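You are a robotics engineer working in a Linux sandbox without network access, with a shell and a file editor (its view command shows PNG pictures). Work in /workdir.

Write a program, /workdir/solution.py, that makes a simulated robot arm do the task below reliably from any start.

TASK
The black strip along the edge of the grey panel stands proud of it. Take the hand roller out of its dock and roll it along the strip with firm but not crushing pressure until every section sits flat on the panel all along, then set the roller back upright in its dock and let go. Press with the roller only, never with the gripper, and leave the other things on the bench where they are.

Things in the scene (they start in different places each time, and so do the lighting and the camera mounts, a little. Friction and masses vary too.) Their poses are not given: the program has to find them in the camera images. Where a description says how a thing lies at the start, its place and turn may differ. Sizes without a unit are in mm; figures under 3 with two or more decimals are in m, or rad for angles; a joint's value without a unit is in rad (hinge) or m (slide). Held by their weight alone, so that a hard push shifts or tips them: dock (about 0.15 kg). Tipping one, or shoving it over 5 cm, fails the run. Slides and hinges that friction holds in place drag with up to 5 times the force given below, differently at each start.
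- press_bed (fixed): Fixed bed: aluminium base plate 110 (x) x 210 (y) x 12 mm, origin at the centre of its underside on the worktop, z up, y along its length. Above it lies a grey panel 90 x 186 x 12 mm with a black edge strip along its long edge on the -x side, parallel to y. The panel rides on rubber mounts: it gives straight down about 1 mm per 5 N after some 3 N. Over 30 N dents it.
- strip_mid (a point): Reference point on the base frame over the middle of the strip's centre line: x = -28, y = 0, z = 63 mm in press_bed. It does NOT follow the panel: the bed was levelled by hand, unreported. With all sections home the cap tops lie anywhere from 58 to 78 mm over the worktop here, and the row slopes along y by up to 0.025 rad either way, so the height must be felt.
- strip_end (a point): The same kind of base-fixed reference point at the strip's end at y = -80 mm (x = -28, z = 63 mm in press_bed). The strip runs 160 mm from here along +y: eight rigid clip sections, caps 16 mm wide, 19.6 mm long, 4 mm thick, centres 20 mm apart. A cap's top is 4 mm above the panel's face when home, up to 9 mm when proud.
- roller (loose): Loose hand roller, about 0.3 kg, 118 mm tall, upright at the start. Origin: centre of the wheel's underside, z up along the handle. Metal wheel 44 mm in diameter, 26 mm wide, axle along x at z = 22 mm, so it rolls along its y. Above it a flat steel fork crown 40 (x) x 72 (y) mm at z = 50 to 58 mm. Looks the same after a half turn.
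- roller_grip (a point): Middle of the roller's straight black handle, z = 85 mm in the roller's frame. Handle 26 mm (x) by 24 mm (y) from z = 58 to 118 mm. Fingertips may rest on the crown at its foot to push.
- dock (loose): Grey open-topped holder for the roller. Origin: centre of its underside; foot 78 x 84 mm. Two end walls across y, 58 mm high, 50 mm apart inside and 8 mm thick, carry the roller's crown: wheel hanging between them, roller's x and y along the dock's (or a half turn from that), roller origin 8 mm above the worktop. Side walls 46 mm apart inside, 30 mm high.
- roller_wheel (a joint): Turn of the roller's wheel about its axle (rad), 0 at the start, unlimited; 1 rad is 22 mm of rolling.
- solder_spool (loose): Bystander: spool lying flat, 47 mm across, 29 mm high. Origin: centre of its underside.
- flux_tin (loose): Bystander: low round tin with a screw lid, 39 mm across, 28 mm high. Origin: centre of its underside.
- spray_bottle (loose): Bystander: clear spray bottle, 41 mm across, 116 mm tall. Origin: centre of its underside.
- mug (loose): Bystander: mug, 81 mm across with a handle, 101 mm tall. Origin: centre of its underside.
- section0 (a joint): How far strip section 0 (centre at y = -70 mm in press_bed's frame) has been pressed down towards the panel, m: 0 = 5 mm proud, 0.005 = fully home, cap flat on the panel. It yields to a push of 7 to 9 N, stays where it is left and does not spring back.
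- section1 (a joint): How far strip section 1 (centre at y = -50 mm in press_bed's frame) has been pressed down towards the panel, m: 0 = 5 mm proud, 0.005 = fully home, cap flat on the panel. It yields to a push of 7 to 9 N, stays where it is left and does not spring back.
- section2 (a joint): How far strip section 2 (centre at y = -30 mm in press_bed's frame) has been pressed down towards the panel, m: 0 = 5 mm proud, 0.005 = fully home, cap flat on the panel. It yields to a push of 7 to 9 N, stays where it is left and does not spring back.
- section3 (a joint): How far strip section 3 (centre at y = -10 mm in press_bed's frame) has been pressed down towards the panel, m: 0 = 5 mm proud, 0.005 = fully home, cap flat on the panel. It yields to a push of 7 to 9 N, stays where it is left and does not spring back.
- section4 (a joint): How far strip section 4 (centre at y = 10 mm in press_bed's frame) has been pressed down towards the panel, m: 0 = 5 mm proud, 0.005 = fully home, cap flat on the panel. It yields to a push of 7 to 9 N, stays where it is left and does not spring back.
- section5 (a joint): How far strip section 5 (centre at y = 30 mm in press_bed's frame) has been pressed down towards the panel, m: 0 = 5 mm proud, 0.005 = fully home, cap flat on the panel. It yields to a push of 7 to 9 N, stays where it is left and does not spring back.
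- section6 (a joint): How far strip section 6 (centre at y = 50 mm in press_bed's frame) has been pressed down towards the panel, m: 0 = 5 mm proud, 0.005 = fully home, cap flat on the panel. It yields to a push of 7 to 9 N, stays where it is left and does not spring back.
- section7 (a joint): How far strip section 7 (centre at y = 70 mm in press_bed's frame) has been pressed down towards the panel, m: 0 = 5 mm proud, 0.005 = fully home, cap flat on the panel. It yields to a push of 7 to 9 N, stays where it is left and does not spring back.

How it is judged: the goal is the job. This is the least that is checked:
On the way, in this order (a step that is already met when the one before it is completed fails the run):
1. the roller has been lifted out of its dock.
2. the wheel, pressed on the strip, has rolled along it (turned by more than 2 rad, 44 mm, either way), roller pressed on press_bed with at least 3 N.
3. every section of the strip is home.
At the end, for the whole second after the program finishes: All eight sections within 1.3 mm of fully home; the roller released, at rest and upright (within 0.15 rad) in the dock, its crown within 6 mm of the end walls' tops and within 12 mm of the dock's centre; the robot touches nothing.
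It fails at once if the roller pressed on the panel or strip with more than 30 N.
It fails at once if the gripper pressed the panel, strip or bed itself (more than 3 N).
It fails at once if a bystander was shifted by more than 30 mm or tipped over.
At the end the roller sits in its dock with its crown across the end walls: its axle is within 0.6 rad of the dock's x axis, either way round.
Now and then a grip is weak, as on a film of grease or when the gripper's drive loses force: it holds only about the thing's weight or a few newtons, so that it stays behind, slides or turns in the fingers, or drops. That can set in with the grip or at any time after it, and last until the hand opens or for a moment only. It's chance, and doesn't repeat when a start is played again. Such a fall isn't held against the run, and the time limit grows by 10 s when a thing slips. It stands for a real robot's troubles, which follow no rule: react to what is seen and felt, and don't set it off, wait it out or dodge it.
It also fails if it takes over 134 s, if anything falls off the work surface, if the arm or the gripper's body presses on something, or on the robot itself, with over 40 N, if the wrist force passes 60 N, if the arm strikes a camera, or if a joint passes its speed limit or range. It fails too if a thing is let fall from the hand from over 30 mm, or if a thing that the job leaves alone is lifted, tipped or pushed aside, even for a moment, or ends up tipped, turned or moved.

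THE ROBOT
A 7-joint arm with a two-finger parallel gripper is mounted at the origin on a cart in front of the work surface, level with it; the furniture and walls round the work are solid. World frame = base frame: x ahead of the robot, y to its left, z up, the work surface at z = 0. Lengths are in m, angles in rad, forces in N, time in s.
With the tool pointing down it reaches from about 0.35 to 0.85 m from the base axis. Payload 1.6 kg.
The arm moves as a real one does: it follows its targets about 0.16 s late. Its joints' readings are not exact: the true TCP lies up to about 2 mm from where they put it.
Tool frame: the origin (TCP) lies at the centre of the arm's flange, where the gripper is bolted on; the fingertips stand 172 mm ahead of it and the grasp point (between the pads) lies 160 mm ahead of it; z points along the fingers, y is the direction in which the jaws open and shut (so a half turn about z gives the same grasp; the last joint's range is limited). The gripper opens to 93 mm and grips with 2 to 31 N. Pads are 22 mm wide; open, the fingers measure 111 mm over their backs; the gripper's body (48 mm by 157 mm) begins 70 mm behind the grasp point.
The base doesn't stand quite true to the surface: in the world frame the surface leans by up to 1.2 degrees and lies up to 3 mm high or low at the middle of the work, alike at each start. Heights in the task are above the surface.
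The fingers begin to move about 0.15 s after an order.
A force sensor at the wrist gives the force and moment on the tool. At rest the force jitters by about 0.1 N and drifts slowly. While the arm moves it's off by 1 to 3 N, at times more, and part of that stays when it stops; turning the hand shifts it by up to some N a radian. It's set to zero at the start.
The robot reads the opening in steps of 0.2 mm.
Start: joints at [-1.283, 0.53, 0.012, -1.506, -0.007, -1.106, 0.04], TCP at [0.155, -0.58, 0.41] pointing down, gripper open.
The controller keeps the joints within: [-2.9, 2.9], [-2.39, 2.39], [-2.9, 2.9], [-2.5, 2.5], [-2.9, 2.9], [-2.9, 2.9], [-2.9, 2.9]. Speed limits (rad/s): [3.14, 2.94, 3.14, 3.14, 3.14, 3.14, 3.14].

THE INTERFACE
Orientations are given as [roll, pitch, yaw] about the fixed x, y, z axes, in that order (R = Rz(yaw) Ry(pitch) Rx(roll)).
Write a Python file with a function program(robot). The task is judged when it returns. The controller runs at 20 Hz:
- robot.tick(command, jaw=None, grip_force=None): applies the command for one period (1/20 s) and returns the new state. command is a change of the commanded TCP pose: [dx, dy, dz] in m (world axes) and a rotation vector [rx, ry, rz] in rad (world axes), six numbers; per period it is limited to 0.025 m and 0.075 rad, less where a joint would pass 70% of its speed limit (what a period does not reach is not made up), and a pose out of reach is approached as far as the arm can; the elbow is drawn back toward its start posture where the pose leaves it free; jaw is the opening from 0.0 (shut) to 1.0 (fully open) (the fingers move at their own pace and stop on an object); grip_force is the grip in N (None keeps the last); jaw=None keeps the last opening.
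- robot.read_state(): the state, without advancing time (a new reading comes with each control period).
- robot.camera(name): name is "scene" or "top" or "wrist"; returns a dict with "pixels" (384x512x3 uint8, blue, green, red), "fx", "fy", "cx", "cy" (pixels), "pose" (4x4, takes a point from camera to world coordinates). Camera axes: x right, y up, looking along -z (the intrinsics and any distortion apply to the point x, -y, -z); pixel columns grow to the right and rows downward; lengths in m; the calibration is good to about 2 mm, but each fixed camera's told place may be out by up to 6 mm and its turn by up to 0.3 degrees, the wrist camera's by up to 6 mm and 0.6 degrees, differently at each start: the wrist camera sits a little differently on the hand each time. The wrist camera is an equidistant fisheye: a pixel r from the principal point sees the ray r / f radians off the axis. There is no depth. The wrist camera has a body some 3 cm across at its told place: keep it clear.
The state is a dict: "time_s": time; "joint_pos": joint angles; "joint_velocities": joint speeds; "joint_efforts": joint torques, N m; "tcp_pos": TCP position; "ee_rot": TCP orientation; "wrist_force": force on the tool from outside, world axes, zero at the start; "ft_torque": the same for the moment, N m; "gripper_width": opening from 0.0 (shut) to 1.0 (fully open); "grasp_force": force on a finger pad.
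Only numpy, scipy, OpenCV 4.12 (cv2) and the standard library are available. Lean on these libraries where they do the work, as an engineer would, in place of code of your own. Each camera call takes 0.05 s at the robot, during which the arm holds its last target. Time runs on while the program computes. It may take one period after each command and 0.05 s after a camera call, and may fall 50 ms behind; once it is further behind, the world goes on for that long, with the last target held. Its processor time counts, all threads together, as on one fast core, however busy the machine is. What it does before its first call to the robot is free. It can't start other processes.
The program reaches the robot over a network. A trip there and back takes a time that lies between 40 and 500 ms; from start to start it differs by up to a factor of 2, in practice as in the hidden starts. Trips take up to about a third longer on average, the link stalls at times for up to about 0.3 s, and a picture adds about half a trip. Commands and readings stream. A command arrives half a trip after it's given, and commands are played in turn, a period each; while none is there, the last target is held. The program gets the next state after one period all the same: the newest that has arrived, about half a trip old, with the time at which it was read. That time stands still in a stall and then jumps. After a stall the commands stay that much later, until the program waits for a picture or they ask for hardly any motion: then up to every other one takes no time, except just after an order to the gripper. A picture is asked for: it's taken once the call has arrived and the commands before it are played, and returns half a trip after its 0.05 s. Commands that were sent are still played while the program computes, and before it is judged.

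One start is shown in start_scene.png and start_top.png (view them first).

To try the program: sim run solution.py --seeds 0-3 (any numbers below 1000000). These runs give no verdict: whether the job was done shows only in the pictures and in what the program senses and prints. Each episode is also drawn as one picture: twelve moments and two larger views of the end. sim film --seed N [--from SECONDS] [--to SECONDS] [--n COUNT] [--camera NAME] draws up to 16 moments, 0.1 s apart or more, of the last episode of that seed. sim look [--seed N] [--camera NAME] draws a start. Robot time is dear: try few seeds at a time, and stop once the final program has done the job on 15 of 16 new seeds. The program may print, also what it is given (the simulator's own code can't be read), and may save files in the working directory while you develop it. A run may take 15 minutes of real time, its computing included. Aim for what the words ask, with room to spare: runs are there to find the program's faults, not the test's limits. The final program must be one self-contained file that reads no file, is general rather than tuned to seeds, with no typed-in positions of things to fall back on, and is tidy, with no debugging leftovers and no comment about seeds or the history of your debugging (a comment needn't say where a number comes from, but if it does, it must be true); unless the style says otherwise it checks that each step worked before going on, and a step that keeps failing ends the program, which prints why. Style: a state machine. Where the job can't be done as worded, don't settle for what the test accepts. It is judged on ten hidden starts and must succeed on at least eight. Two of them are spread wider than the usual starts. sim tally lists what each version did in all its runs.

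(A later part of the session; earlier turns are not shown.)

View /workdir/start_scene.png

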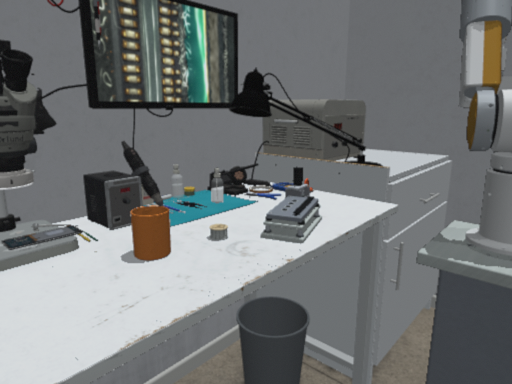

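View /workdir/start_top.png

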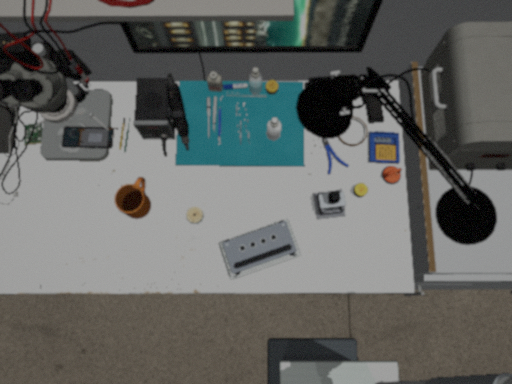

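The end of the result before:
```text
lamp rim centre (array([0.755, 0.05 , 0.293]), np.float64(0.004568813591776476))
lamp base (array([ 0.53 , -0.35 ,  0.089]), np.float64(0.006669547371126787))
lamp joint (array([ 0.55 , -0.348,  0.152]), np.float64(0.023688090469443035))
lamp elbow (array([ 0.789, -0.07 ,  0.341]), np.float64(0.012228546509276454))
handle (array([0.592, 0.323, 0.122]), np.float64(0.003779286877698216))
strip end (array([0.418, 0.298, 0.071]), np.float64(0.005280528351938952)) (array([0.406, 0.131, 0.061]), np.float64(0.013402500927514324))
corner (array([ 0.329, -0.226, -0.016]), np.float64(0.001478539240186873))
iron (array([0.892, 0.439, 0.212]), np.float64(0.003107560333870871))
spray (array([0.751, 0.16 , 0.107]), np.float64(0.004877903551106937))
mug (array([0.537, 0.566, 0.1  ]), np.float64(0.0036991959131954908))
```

```bash
cd /workdir; mkdir -p looks; time (for s in $(seq 0 47); do f=$(sim look --seed $s --camera top | awk '{print $2}'); mv $f looks/top_$s.png; done); python3 -c "
import cv2,numpy as np
ims=[cv2.imread(f'looks/top_{i}.png') for i in range(8,48)]
c=[i[100:310,90:430] for i in ims]
cv2.imwrite('m.png',np.vstack([np.hstack(c[i:i+5]) for i in range(0,40,5)]))
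"
```

View /workdir/m.png

```text

real	2m34.113s
user	0m2.271s
sys	0m0.947s
```

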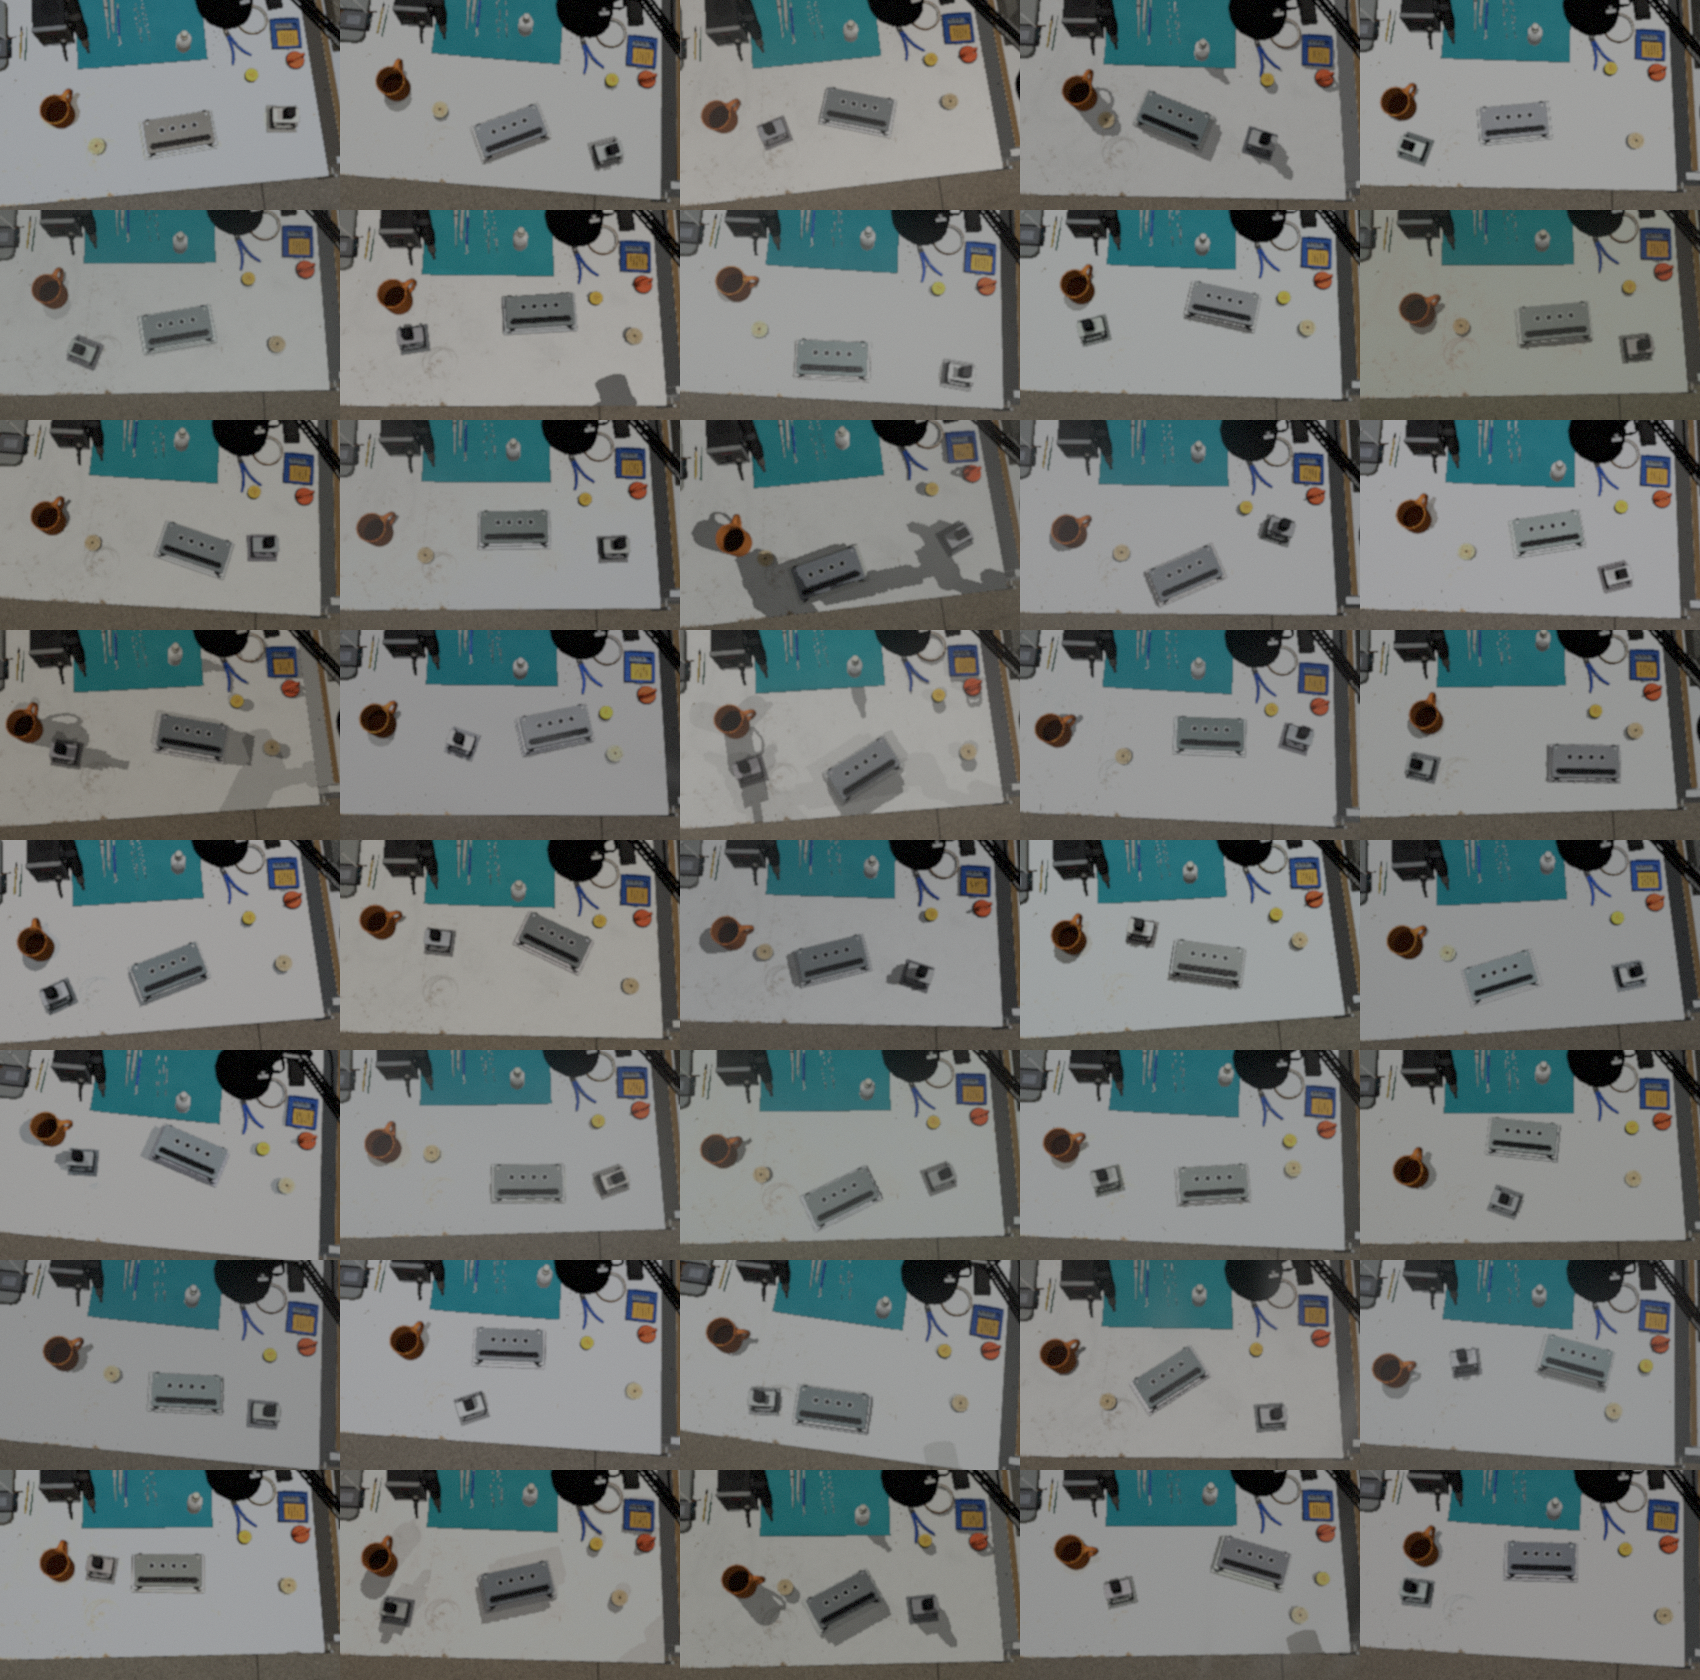

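```bash
cd /workdir; cat > probe1.py <<'E'
import numpy as np, pickle, time
from scipy.spatial.transform import Rotation as Rot
def down(yaw,pitch=0): return Rot.from_euler('z',yaw)*Rot.from_euler('y',pitch)*Rot.from_euler('x',np.pi)
def program(robot):
    np.set_printoptions(precision=4,suppress=True)
    s=robot.read_state(); log=[]; pics=[]
    C={'p':np.array(s['tcp_pos']),'R':Rot.from_euler('xyz',s['ee_rot'])}
    def tick(p,R,jaw=None):
        s=robot.tick(np.r_[p-C['p'],(R*C['R'].inv()).as_rotvec()],jaw); C['p']=p;C['R']=R
        log.append((p,R.as_quat(),s)); return s
    def move(p,R,v=0.25,jaw=None):
        p=np.array(p);p0,R0=C['p'],C['R'];rv=(R*R0.inv()).as_rotvec()
        n=int(max(np.linalg.norm(p-p0)/v,np.linalg.norm(rv)/0.7,0.5)*1.5*20)
        for i in range(1,n+1):
            t=i/n;t=t*t*(3-2*t);tick(p0+t*(p-p0),Rot.from_rotvec(rv*t)*R0,jaw)
    def pic(n='wrist'):
        for i in range(8): tick(C['p'],C['R'])
        c=robot.camera(n);s=robot.read_state();pics.append((n,c,s))
        print(n,s['time_s'],s['tcp_pos']-C['p'],s['wrist_force'],s['joint_pos'])
    pic('top');pic('scene')
    move([0.36,-0.22,0.43],down(-0.55))
    move([0.42,0.215,0.40],down(0));pic()
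    move([0.412,0.215,0.32],down(0));pic()
    move([0.412,0.215,0.32],down(1.2));pic()
    move([0.412,0.215,0.32],down(-1.2));pic()
    move([0.52,0.32,0.38],down(0.17));pic()
    move([0.592,0.323,0.33],down(0.17));pic()
    move([0.592,0.323,0.33],down(1.4));pic()
    move([0.592,0.323,0.33],down(-1.1));pic()
    move([0.592,0.323,0.33],down(0.17),jaw=0.0);pic()
    move([0.592,0.323,0.33],down(0.17),jaw=0.6);pic()
    move([0.592,0.323,0.265],down(0.17));pic();pic('scene');pic('top')
    pickle.dump((log,pics),open('/workdir/data/p1.pkl','wb'))
E
sim run probe1.py --seeds 0; ls pics; python3 -c "
import cv2,numpy as np,pickle
log,pics=pickle.load(open('data/p1.pkl','rb'))
c=[p[1]['pixels'] for p in pics[2:]]+[pics[0][1]['pixels']]*3
c=[(255*(i/255.)**0.7).astype(np.uint8) for i in c]
cv2.imwrite('m.png',np.vstack([np.hstack(c[i:i+3]) for i in range(0,15,3)]))
"
```

View /workdir/m.png

```text
seed 0: ran (46.03 s)
  peaks (forces smoothed over 0.04 s; joint_speed as a share of its limit): {'wrist_N': 0.66, 'joint_speed': 0.21}
  printed:
    top 0.825 [ 0. -0.  0.] [-0.0772 -0.0657 -0.0441] [-1.2828  0.5299  0.0119 -1.5056 -0.0066 -1.1061  0.0404]
    scene 1.7833 [ 0. -0.  0.] [-0.2541 -0.0516 -0.0842] [-1.2828  0.5299  0.0119 -1.5056 -0.0066 -1.1061  0.0404]
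    wrist 7.825 [-0.     -0.0002  0.    ] [-1.7859 -0.8696 -0.3122] [ 0.3513  0.2905  0.21   -1.919  -0.0746 -0.9394  0.5973]
    wrist 9.5583 [-0.0001 -0.0001  0.0001] [-1.9508 -0.8708 -0.0169] [ 0.4553  0.4095  0.0925 -2.009  -0.056  -0.7254  0.5821]
    wrist 13.2 [-0.0001  0.0001 -0.    ] [-1.5064 -2.7727  0.1477] [ 0.4188  0.4028  0.1402 -2.0198 -0.0828 -0.7237 -0.5903]
    wrist 19.2833 [-0.     -0.      0.0001] [-0.4747  0.1913 -0.1714] [ 0.7526  0.4992 -0.3104 -1.9145  0.2143 -0.7597  1.5217]
    wrist 23.2833 [-0. -0.  0.] [-2.2721 -1.2176 -0.004 ] [ 0.5182  0.5612  0.1059 -1.5332 -0.0653 -1.0506  0.4704]
    wrist 25.1833 [ 0.     -0.0002  0.0002] [-2.3216 -1.2055 -0.232 ] [ 0.4737  0.7229  0.0995 -1.3734 -0.0762 -1.0487  0.4166]
    wrist 28.875 [-0.0001 -0.0001 -0.    ] [-1.3885 -2.9771 -0.1524] [ 0.3974  0.7071  0.2298 -1.4065 -0.1721 -1.0478 -0.7399]
    wrist 35.3333 [-0.     -0.0001  0.0001] [-0.5633  0.1512  0.1292] [ 0.6036  0.7681 -0.1355 -1.3142  0.1076 -1.0663  1.5537]
    wrist 39.0917 [-0.0001  0.     -0.    ] [-2.1092 -0.7662 -0.0808] [ 0.4392  0.715   0.1593 -1.3887 -0.1208 -1.0473  0.4504]
    wrist 40.8167 [-0. -0.  0.] [-1.9591 -0.5903  0.0307] [ 0.4616  0.7202  0.1208 -1.3788 -0.0922 -1.0481  0.4288]
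    wrist 42.5167 [-0.0003 -0.0002  0.0001] [-2.0534 -1.1791  0.0789] [ 0.4809  0.7966  0.0865 -1.4233 -0.0777 -0.9254  0.4183]
    scene 43.5083 [-0.  0.  0.] [-2.1355 -1.1006 -0.0044] [ 0.4845  0.7981  0.0804 -1.4207 -0.0723 -0.9254  0.4142]
    top 44.55 [-0. -0.  0.] [-2.1158 -1.2303 -0.2281] [ 0.4875  0.7989  0.0752 -1.4193 -0.0677 -0.9259  0.4108]
seed 0 drawn, picture: /workdir/pics/film_3_0.png
1 run
film_3_0.png
look_1.png
look_10.png
look_2.png
look_3.png
look_4.png
look_5.png
look_6.png
look_7.png
look_8.png
look_9.png
```

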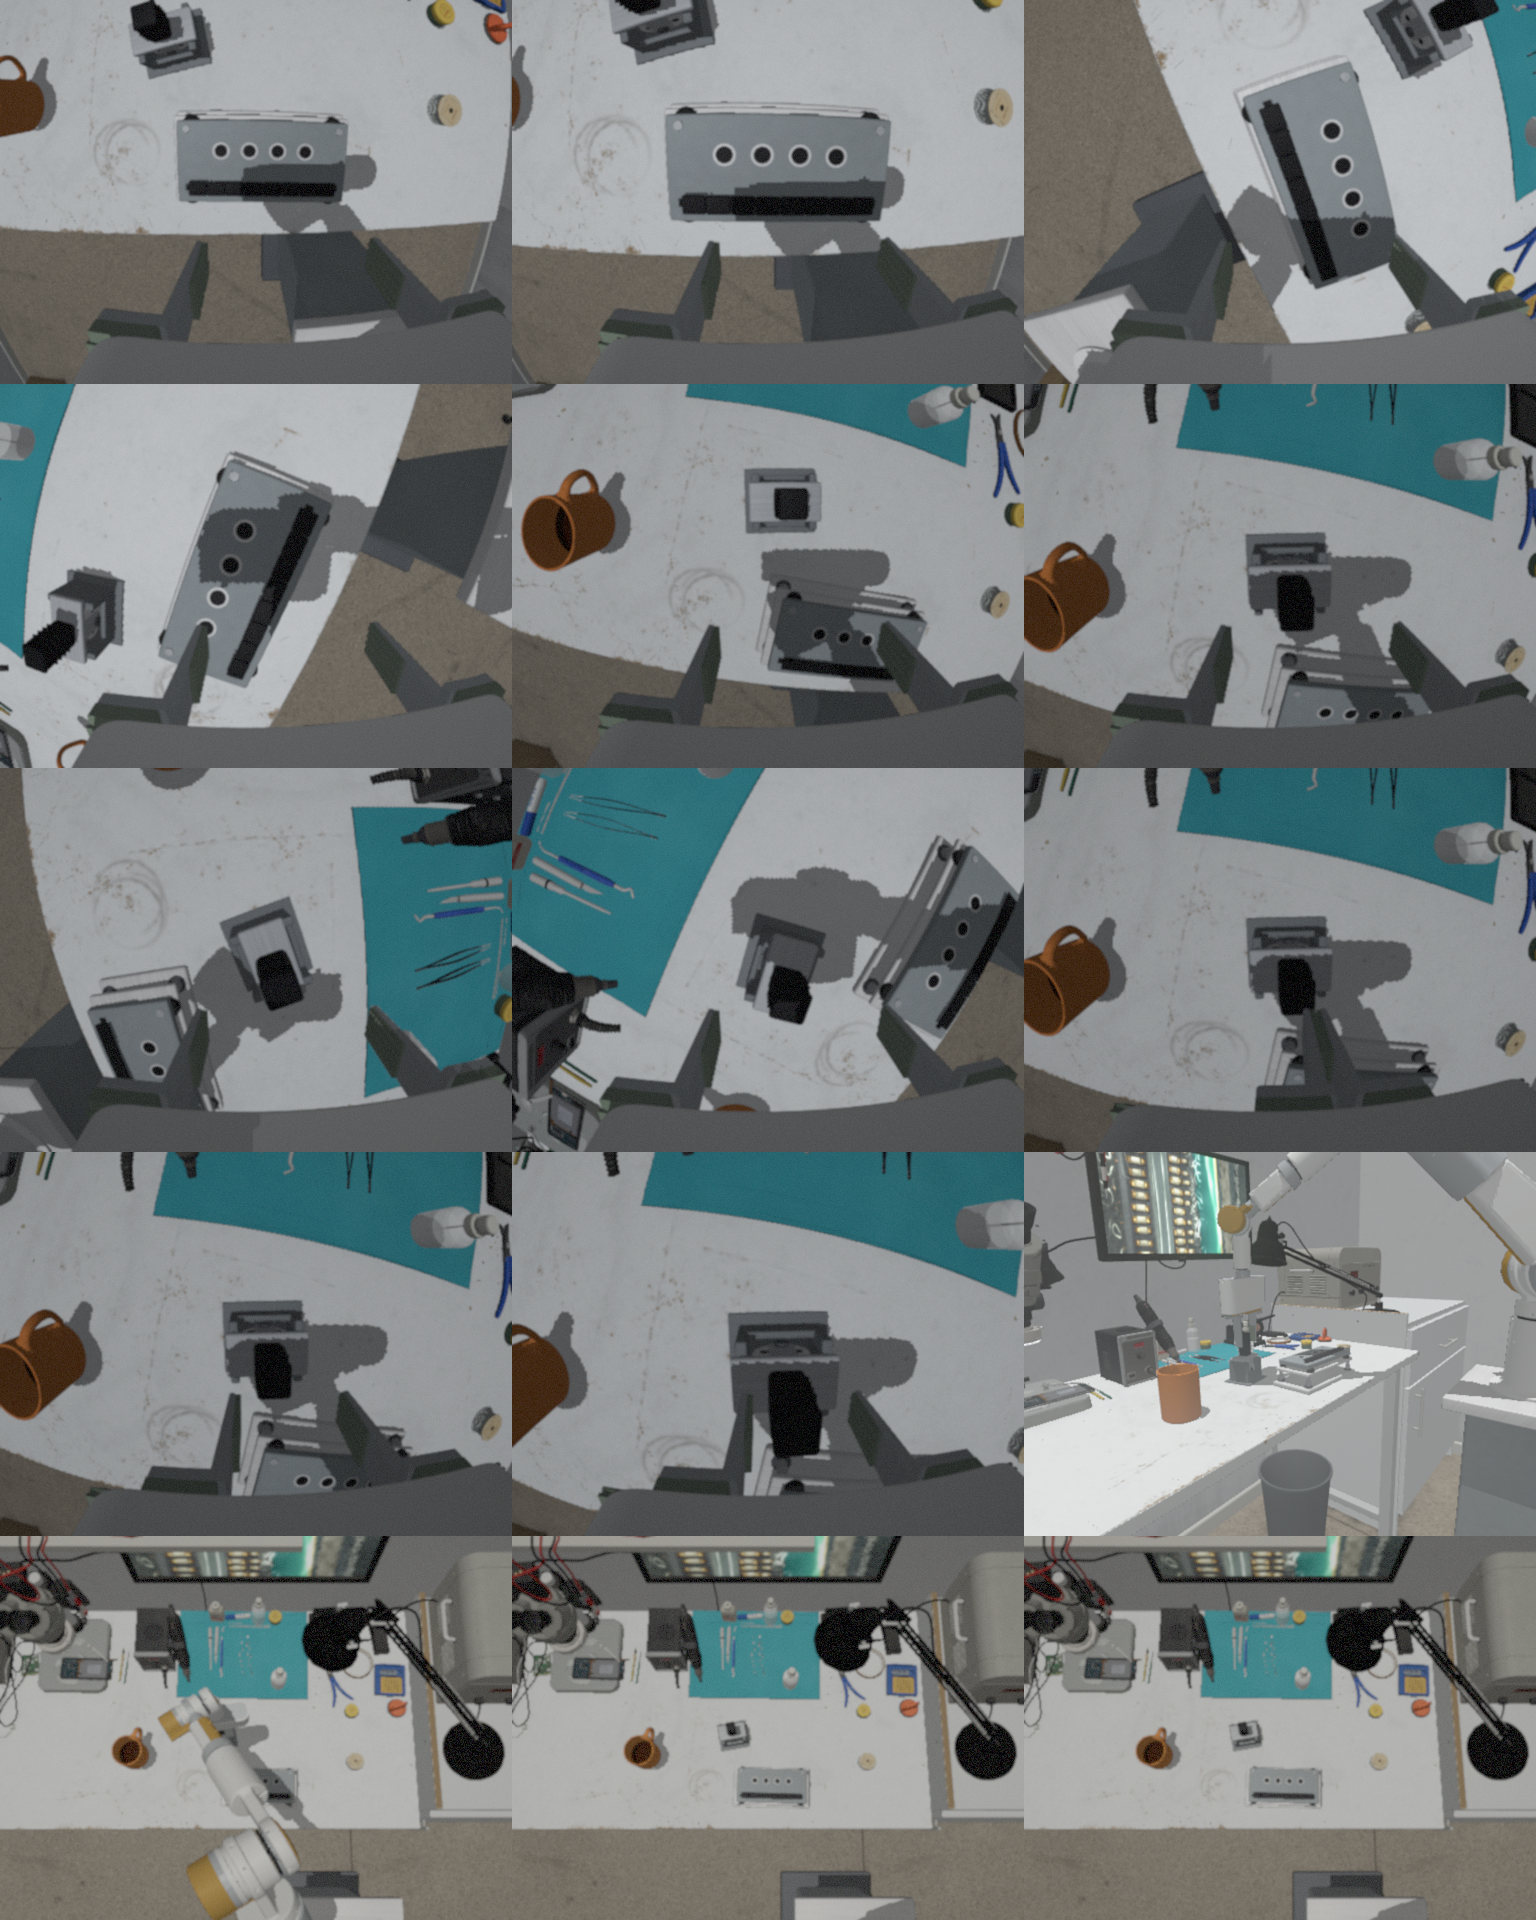

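```bash
cd /workdir; python3 -c "
import cv2,numpy as np,pickle
log,pics=pickle.load(open('data/p1.pkl','rb'))
def cr(k,x,y,w=130,f=4):
    i=pics[k][1]['pixels'];i=(255*(i/255.)**0.5).astype(np.uint8)
    i=cv2.copyMakeBorder(i,100,100,100,100,0)
    return cv2.resize(i[y+100-w//2:y+100+w//2,x+100-w//2:x+100+w//2],(520,520),interpolation=cv2.INTER_CUBIC)
c=[cr(6,270,115),cr(7,265,200),cr(8,270,185),cr(9,270,200),cr(5,65,240),cr(12,272,230,170),cr(3,200,160),cr(3,330,160),cr(4,270,130),cr(10,290,260),cr(13,220,200,100),cr(1,290,215,100)]
cv2.imwrite('m.png',np.vstack([np.hstack(c[i:i+3]) for i in range(0,12,3)]))
"
```

View /workdir/m.png

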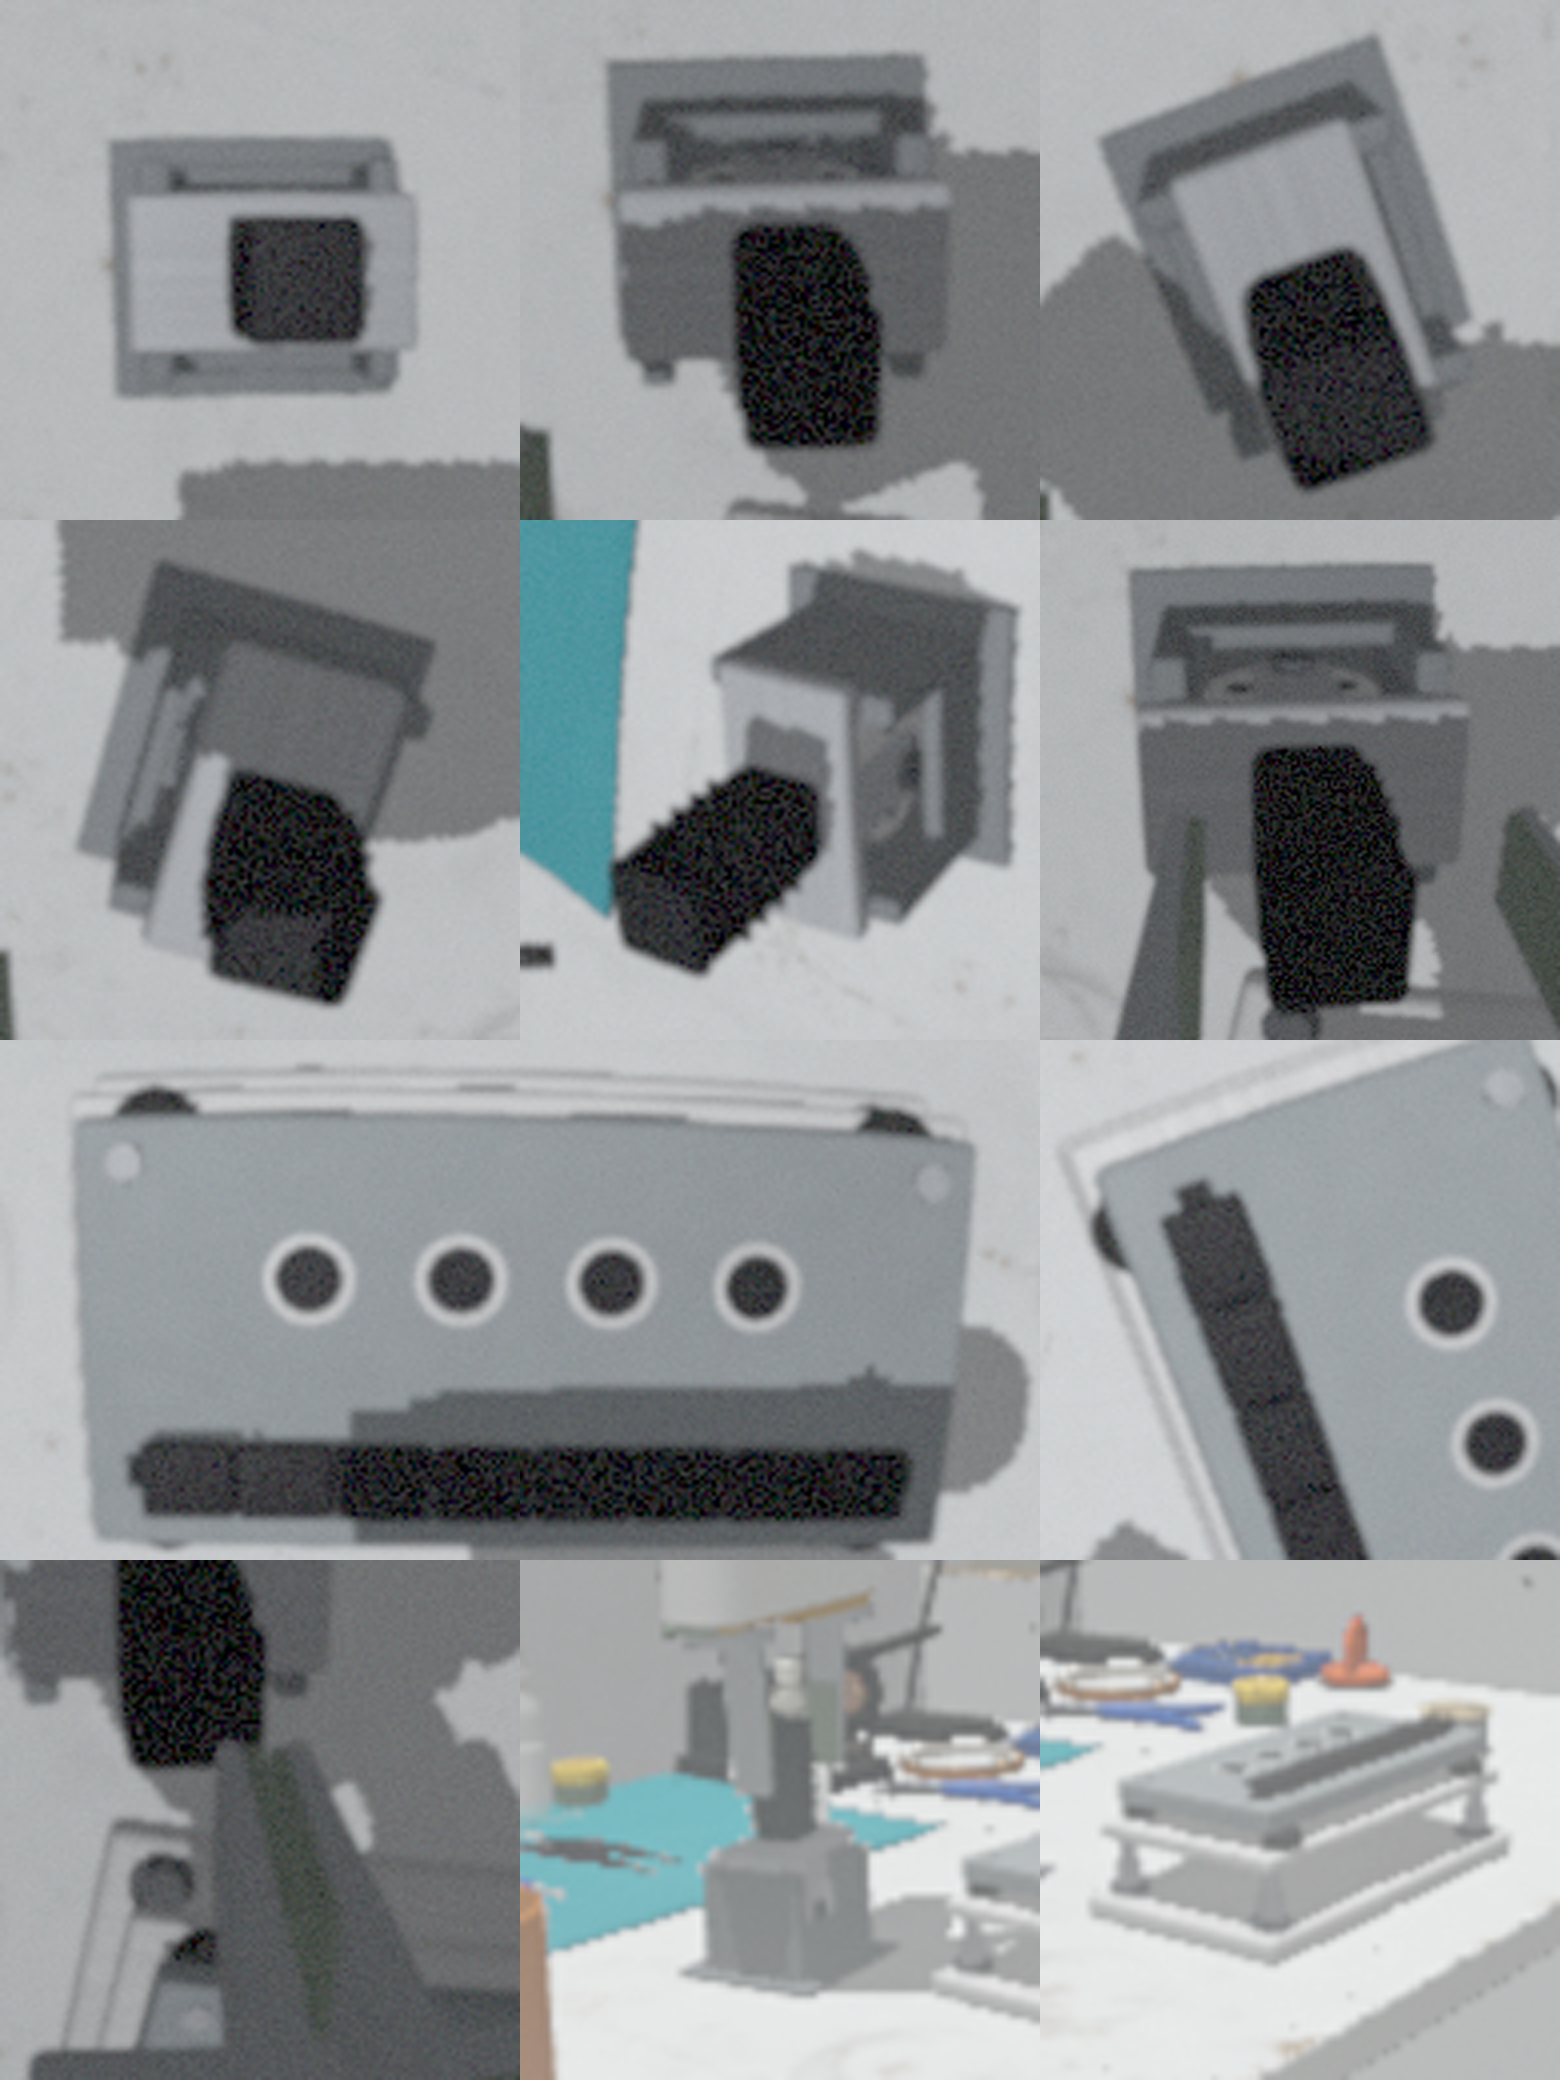

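```bash
cd /workdir; cat > vis.py <<'E'
import cv2
import numpy as np
from scipy.ndimage import map_coordinates
from scipy.optimize import least_squares
from scipy.spatial.transform import Rotation as Rot

MM = 1e-3


def pose(xyz=(0, 0, 0), rpy=(0, 0, 0)):
    """4x4 transform from a position and roll, pitch, yaw."""
    T = np.eye(4)
    T[:3, :3] = Rot.from_euler("xyz", rpy).as_matrix()
    T[:3, 3] = xyz
    return T


def twist(v):
    """4x4 transform from a shift and a rotation vector."""
    T = np.eye(4)
    T[:3, :3] = cv2.Rodrigues(np.array(v[3:], float))[0]
    T[:3, 3] = v[:3]
    return T


def apply(T, points):
    return points @ T[:3, :3].T + T[:3, 3]


def yaw_of(T):
    return np.arctan2(T[1, 0], T[0, 0])


class Shape:
    """Edge model of a rigid thing: sample points along its edges, and boxes that can hide them."""

    def __init__(self):
        self.boxes = []
        self.rows = np.zeros((0, 5, 3))   # point, tangent, two face normals, direction to the darker side

    def box(self, x, y, z, edges="all", step=4.0):
        """Adds a box given by its ranges in mm. edges: "all", "top", "dark" (a dark outline) or "none"."""
        span = np.array([x, y, z], float) * MM
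        self.boxes.append(span)
        axes = np.eye(3)
        for along in range(3) if edges != "none" else ():
            a, b = (along + 1) % 3, (along + 2) % 3
            count = max(1, int(np.ptp(span[along]) / (step * MM)))
            for i, j in np.ndindex(2, 2):
                n1, n2 = axes[a] * (2 * i - 1), axes[b] * (2 * j - 1)
                if edges == "top" and n1[2] + n2[2] < 1:
                    continue
                dark = -(n1 + n2) * (edges == "dark")
                for s in np.linspace(*span[along], count + 2)[1:-1]:
                    point = axes[along] * s + axes[a] * span[a, i] + axes[b] * span[b, j]
                    self.add(point, axes[along], n1, n2, dark)
        return self

    def ring(self, centre, radius, dark_inside, count=12):
        """Adds a level circle (mm) that is darker on one side."""
        for a in np.arange(count) * 2 * np.pi / count:
            out = np.array([np.cos(a), np.sin(a), 0])
            self.add((centre + radius * out) * MM, np.cross([0, 0, 1], out), [0, 0, 1], [0, 0, -1],
                     -out if dark_inside else out)
        return self

    def add(self, *row):
        self.rows = np.concatenate([self.rows, [row]])

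    def hides(self, eye, points):
        """Which of the points lie behind one of the boxes, seen from eye (all in the shape's frame)."""
        ray = points - eye + 1e-12
        hidden = np.zeros(len(points), bool)
        for span in self.boxes:
            t = ((span + [0.3 * MM, -0.3 * MM]).T - eye)[:, None] / ray
            enter, leave = t.min(0).max(1), t.max(0).min(1)
            hidden |= (enter < leave) & (enter < 1) & (leave > 0)
        return hidden


def bed_shape(hx=15, hy=(-45,-15,15,45), r1=6, r2=9):
    bed = Shape().box((-45, 45), (-93, 93), (-12, 0), "top", 8)
    bed.box((-36, -20), (-80, 80), (3, 8), "dark", 8)
    for y in hy:
        bed.ring(np.array([hx, y, 0.5]), r1, True).ring(np.array([hx, y, 0.5]), r2, False)
    return bed

ROLLER = (Shape().box((-13, 13), (-12, 12), (58, 118), "dark", 3).box((-20, 20), (-36, 36), (50, 58), "top", 3)
          .box((-18, 18), (-20, 20), (0, 50), "none"))
DOCK = (Shape().box((-39, 39), (-42, 42), (0, 3), "top").box((-29, 29), (25, 33), (3, 58), "top")
        .box((-29, 29), (-33, -25), (3, 58), "top").box((23, 29), (-25, 25), (3, 30), "none").box((-29, -23), (-25, 25), (3, 30), "none"))


def hand_shape(width):
    """Generous outline of the fingers and the gripper's body in the tool frame."""
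    half = width / MM / 2
    hand = Shape().box((-30, 30), (-85, 85), (0, 95), "none")
    for y in ((half - 3, half + 14), (-half - 14, -half + 3)):
        hand.box((-15, 15), y, (90, 177), "none")
    for y in ((half - 3, half + 40), (-half - 40, -half + 3)):
        hand.box((-17, 17), y, (90, 115), "none")
    return hand


class View:
    """One picture with its camera model."""

    def __init__(self, shot, tool=None, width=None):
        self.told = np.array(shot["pose"])
        self.focal = np.array([shot["fx"], shot["fy"]])
        self.centre = np.array([shot["cx"], shot["cy"]])
        self.tool = tool
        self.hand = None if tool is None else hand_shape(width)
        self.pixels = shot["pixels"]
        self.tone = cv2.GaussianBlur(np.log(shot["pixels"].mean(2, dtype=np.float32) + 25), (0, 0), 0.7)
        self.slope = cv2.merge([cv2.Scharr(self.tone, -1, *d, scale=1 / 32) for d in ((1, 0), (0, 1))])

    def camera(self, mount):
        return self.told if self.tool is None else self.told @ mount

    def project(self, points, mount):
        camera = self.camera(mount)
        p = (points - camera[:3, 3]) @ camera[:3, :3] * [1, -1, -1]
        if self.tool is None:
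            return self.centre + self.focal * p[..., :2] / p[..., 2:]
        r = np.hypot(p[..., :1], p[..., 1:2]) + 1e-12
        return self.centre + self.focal * p[..., :2] * np.arctan2(r, p[..., 2:]) / r

    def edges(self, shape, T, mount, others=()):
        """The shape's edge samples in sight: model points, pixels, normals and whether the normal
        is known to point from dark to bright."""
        eye = self.camera(mount)[:3, 3]
        point, tangent, n1, n2, dark = shape.rows.transpose(1, 0, 2)
        sight = apply(np.linalg.inv(T), eye) - point
        front1, front2 = (sight * n1).sum(1) > 0, (sight * n2).sum(1) > 0
        signed = dark.any(1)
        keep = np.where(signed, front1 ^ front2, front1 | front2)
        world = apply(T, point)
        blockers = [(shape, T), *others] + ([(self.hand, self.tool)] if self.hand else [])
        for other, place in blockers:
            inverse = np.linalg.inv(place)
            keep &= ~other.hides(apply(inverse, eye), apply(inverse, world))
        pixel, ahead, darker = (self.project(apply(T, point + d * MM), mount) for d in (0, tangent, dark))
        keep &= (pixel > 6).all(1) & (pixel < np.array(self.tone.shape[::-1]) - 7).all(1)
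        normal = (ahead - pixel)[:, ::-1] * [1, -1]
        normal /= np.linalg.norm(normal, axis=1, keepdims=True) + 1e-12
        normal[((darker - pixel) * normal).sum(1) > 0] *= -1
        return point[keep], pixel[keep], normal[keep], signed[keep]

    def agreement(self, pixel, normal, signed):
        """How well the picture's gradients agree with the edge samples, up to 1 each."""
        at = pixel.astype(np.float32).reshape(-1, len(normal), 2)
        g = cv2.remap(self.slope, at, None, cv2.INTER_LINEAR)
        across = (g * normal).sum(-1)
        along = np.abs((g * normal[:, ::-1] * [1, -1]).sum(-1))
        return (np.where(signed, across, np.abs(across)) - along) / (np.hypot(across, along) + 0.03)

    def match(self, pixel, normal, signed, reach):
        """Looks along each normal for the edge: its offset in pixels and a weight."""
        offsets = np.arange(-reach, reach + 0.01, 0.25)
        at = (pixel[:, None] + offsets[:, None] * normal[:, None]).astype(np.float32)
        tone = map_coordinates(self.tone, [at[..., 1], at[..., 0]], order=1, mode="nearest")
        g = np.stack([map_coordinates(self.slope[..., k], [at[..., 1], at[..., 0]], order=1, mode="nearest") for k in (0,1)],-1)
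        g = (g * normal[:, None]).sum(-1) * np.exp(tone) / np.exp(tone).mean(1, keepdims=True)
        g = np.maximum(np.where(signed[:, None], g, np.abs(g)), 0)
        peak = np.zeros_like(g, bool)
        peak[:, 1:-1] = (g[:, 1:-1] >= g[:, :-2]) & (g[:, 1:-1] > g[:, 2:])
        merit = peak * g / (g + 0.05) * np.exp(-0.5 * (offsets / (0.7 * reach)) ** 2)
        best = merit.argmax(1)
        near = g * (np.abs(offsets - offsets[best][:, None]) < 1.1)
        strength = (g * peak)[np.arange(len(g)), best]
        return near @ offsets / (near.sum(1) + 1e-9), strength ** 2 / (strength ** 2 + 0.025 ** 2)


def fit(terms, sigma, start=None, reaches=(6, 4, 2.5, 2.5)):
    """Fits parameters with a zero-mean prior of spread sigma to the pictures' edges.
    terms(x) gives (view, mount, [(shape, pose), ...]) for each picture."""
    sigma = np.asarray(sigma, float)
    u = np.zeros(len(sigma)) if start is None else start / sigma
    for reach in reaches:
        found = []
        for view, mount, things in terms(u * sigma):
            for k, (shape, T) in enumerate(things):
                point, pixel, normal, signed = view.edges(shape, T, mount, things[:k] + things[k + 1:])
                offset, weight = view.match(pixel, normal, signed, reach)
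                found.append((point, pixel + offset[:, None] * normal, normal, weight))
        target, normal, weight = (np.concatenate([f[k] for f in found]) for k in (1, 2, 3))

        def misses(u):
            placed = [(view, mount, T) for view, mount, things in terms(u * sigma) for _, T in things]
            pixel = [view.project(apply(T, f[0]), mount) for (view, mount, T), f in zip(placed, found)]
            return ((np.concatenate(pixel) - target) * normal).sum(1)

        base = misses(u)
        jac = np.stack([(misses(u + 0.01 * e) - base) / 0.01 for e in np.eye(len(u))], 1)
        step = np.zeros(len(u))
        for _ in range(6):
            w = np.sqrt(weight / (1 + ((base + jac @ step) / (0.2 * reach)) ** 2)) / 1.5
            step = np.linalg.lstsq(np.vstack([jac * w[:, None], np.eye(len(u))]), -np.r_[base * w, u], rcond=None)[0]
        u = u + step
    miss = base + jac @ step
    fit.cov=np.linalg.inv((jac*w[:,None]).T@(jac*w[:,None])+np.eye(len(u)))*np.outer(sigma,sigma)
    return u * sigma, np.mean((np.abs(miss) < 1) * weight)
E
cat > dbg.py <<'E'
from vis import *
def overlay(view,mount,things,size=520,margin=15):
    E=[view.edges(s,T,mount,things[:k]+things[k+1:]) for k,(s,T) in enumerate(things)]
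    px=np.concatenate([e[1] for e in E])
    if len(px)==0: return np.zeros((size,size,3),np.uint8)
    c=(px.min(0)+px.max(0))/2; w=np.ptp(px,axis=0).max()+2*margin; f=size/w
    M=np.array([[f,0,size/2-f*c[0]],[0,f,size/2-f*c[1]]])
    im=cv2.warpAffine((255*(view.pixels/255.)**0.55).astype(np.uint8),M,(size,size),flags=cv2.INTER_CUBIC)
    for e,col in zip(E,[(0,0,255),(0,255,0),(255,0,0)]):
        for p in e[1]: cv2.circle(im,tuple(np.round((M@[*p,1])*16).astype(int)),22,col,-1,cv2.LINE_AA,4)
    return im
def sheet(ims,n=3,name='m.png'):
    ims=list(ims)+[ims[0]*0]*(-len(ims)%n)
    cv2.imwrite(name,np.vstack([np.hstack(ims[i:i+n]) for i in range(0,len(ims),n)]))
E
cat > t1.py <<'E'
from dbg import *
import pickle,time
np.set_printoptions(precision=4,suppress=True)
log,pics=pickle.load(open('data/p1.pkl','rb'))
V=[View(c,pose(s['tcp_pos'],s['ee_rot']),s['gripper_width']*0.093) if n=='wrist' else View(c) for n,c,s in pics]
print(np.linalg.inv(V[2].tool)@V[2].told)
# holes by hand
uv={2:[(221,151),(249,151),(277,152),(305,152)],3:[(212,154.5),(250,155),(288,155.5),(324,156.5)],4:[(308,130.5),(319,165),(329,198),(337,229)],5:[(206,244),(218,213),(231,181),(245,147)]}
def f(x):
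    m=twist(x[:6]);P=x[6:].reshape(4,3)
    return np.r_[np.concatenate([(V[k].project(P,m)-u).ravel() for k,u in uv.items()]),x[:3]/0.004*.5,x[3:6]/0.007*.5]
r=least_squares(f,np.r_[np.zeros(6),np.tile([0.45,0.2,0.06],4)]);print(r.x[:6],r.x[6:].reshape(4,3),r.fun)
P=r.x[6:].reshape(4,3);m0=r.x[:6];d=P[0]-P[3];yaw=np.arctan2(-d[0],d[1])
B=pose(P.mean(0),(0,0,yaw))@pose((-0.015,0,0));BED=bed_shape()
D=pose((0.590,0.322,0),(0,0,0.17))
def terms(x):
    m=twist(x[:6]);b=B@twist(x[6:12]);d=D@twist(x[12:18]);ro=d@twist([x[18],x[19],0.008,0,0,x[20]])
    return [(V[k],m,[(BED,b)]) for k in (2,3,4,5)]+[(V[k],m,[(ROLLER,ro),(DOCK,d)]) for k in (6,7,8,9,12)]
sig=[.004]*3+[.007]*3+[.02]*3+[.03]*3+[.02,.02,.01,.02,.02,.2]+[.002,.002,.03]
t=time.time();x,q=fit(terms,sig,np.r_[m0,np.zeros(15)],(8,8,6,4,2.5,2.5));print(time.time()-t,x,q,np.sqrt(np.diag(fit.cov)))
sheet([overlay(*t) for t in terms(x)])
E
python3 t1.py
```

View /workdir/m.png

```text
[[-0.0015  0.956   0.2934  0.0796]
 [ 1.      0.0013  0.0009 -0.0191]
 [ 0.0005  0.2934 -0.956   0.0202]
 [ 0.      0.      0.      1.    ]]
[-0.0038 -0.0002 -0.0001  0.01   -0.0082 -0.0021] [[0.4558 0.2658 0.0743]
 [0.4552 0.2365 0.0722]
 [0.4547 0.2073 0.0726]
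 [0.4541 0.1779 0.0723]] [ 0.1791 -0.2209  0.3718 -0.1745  0.4212 -0.5647 -0.0794  0.2055  0.0653
  0.1872  0.0512 -0.2902 -0.2593  0.1063  0.1168  0.2605  0.0061 -0.1621
 -0.3111  0.0691 -0.311   0.2624  0.1424 -0.2693  0.0149  0.067  -0.0045
  0.3589 -0.1162  0.1718 -0.1363 -0.1762 -0.4766 -0.0222 -0.0107  0.7176
 -0.5885 -0.1525]
0.4050936698913574 [-0.0035  0.0028  0.0013  0.0047 -0.0077 -0.0057  0.0026 -0.     -0.0069
  0.0143 -0.0683 -0.0041  0.0021  0.0036 -0.0011  0.0122  0.0196  0.0142
 -0.0012  0.0045  0.0058] 0.6179483917972307 [0.0006 0.0012 0.0035 0.0018 0.0021 0.0028 0.0002 0.0002 0.0037 0.0069
 0.0112 0.004  0.0002 0.0003 0.0037 0.0037 0.0034 0.0065 0.0003 0.0003
 0.0077]
```

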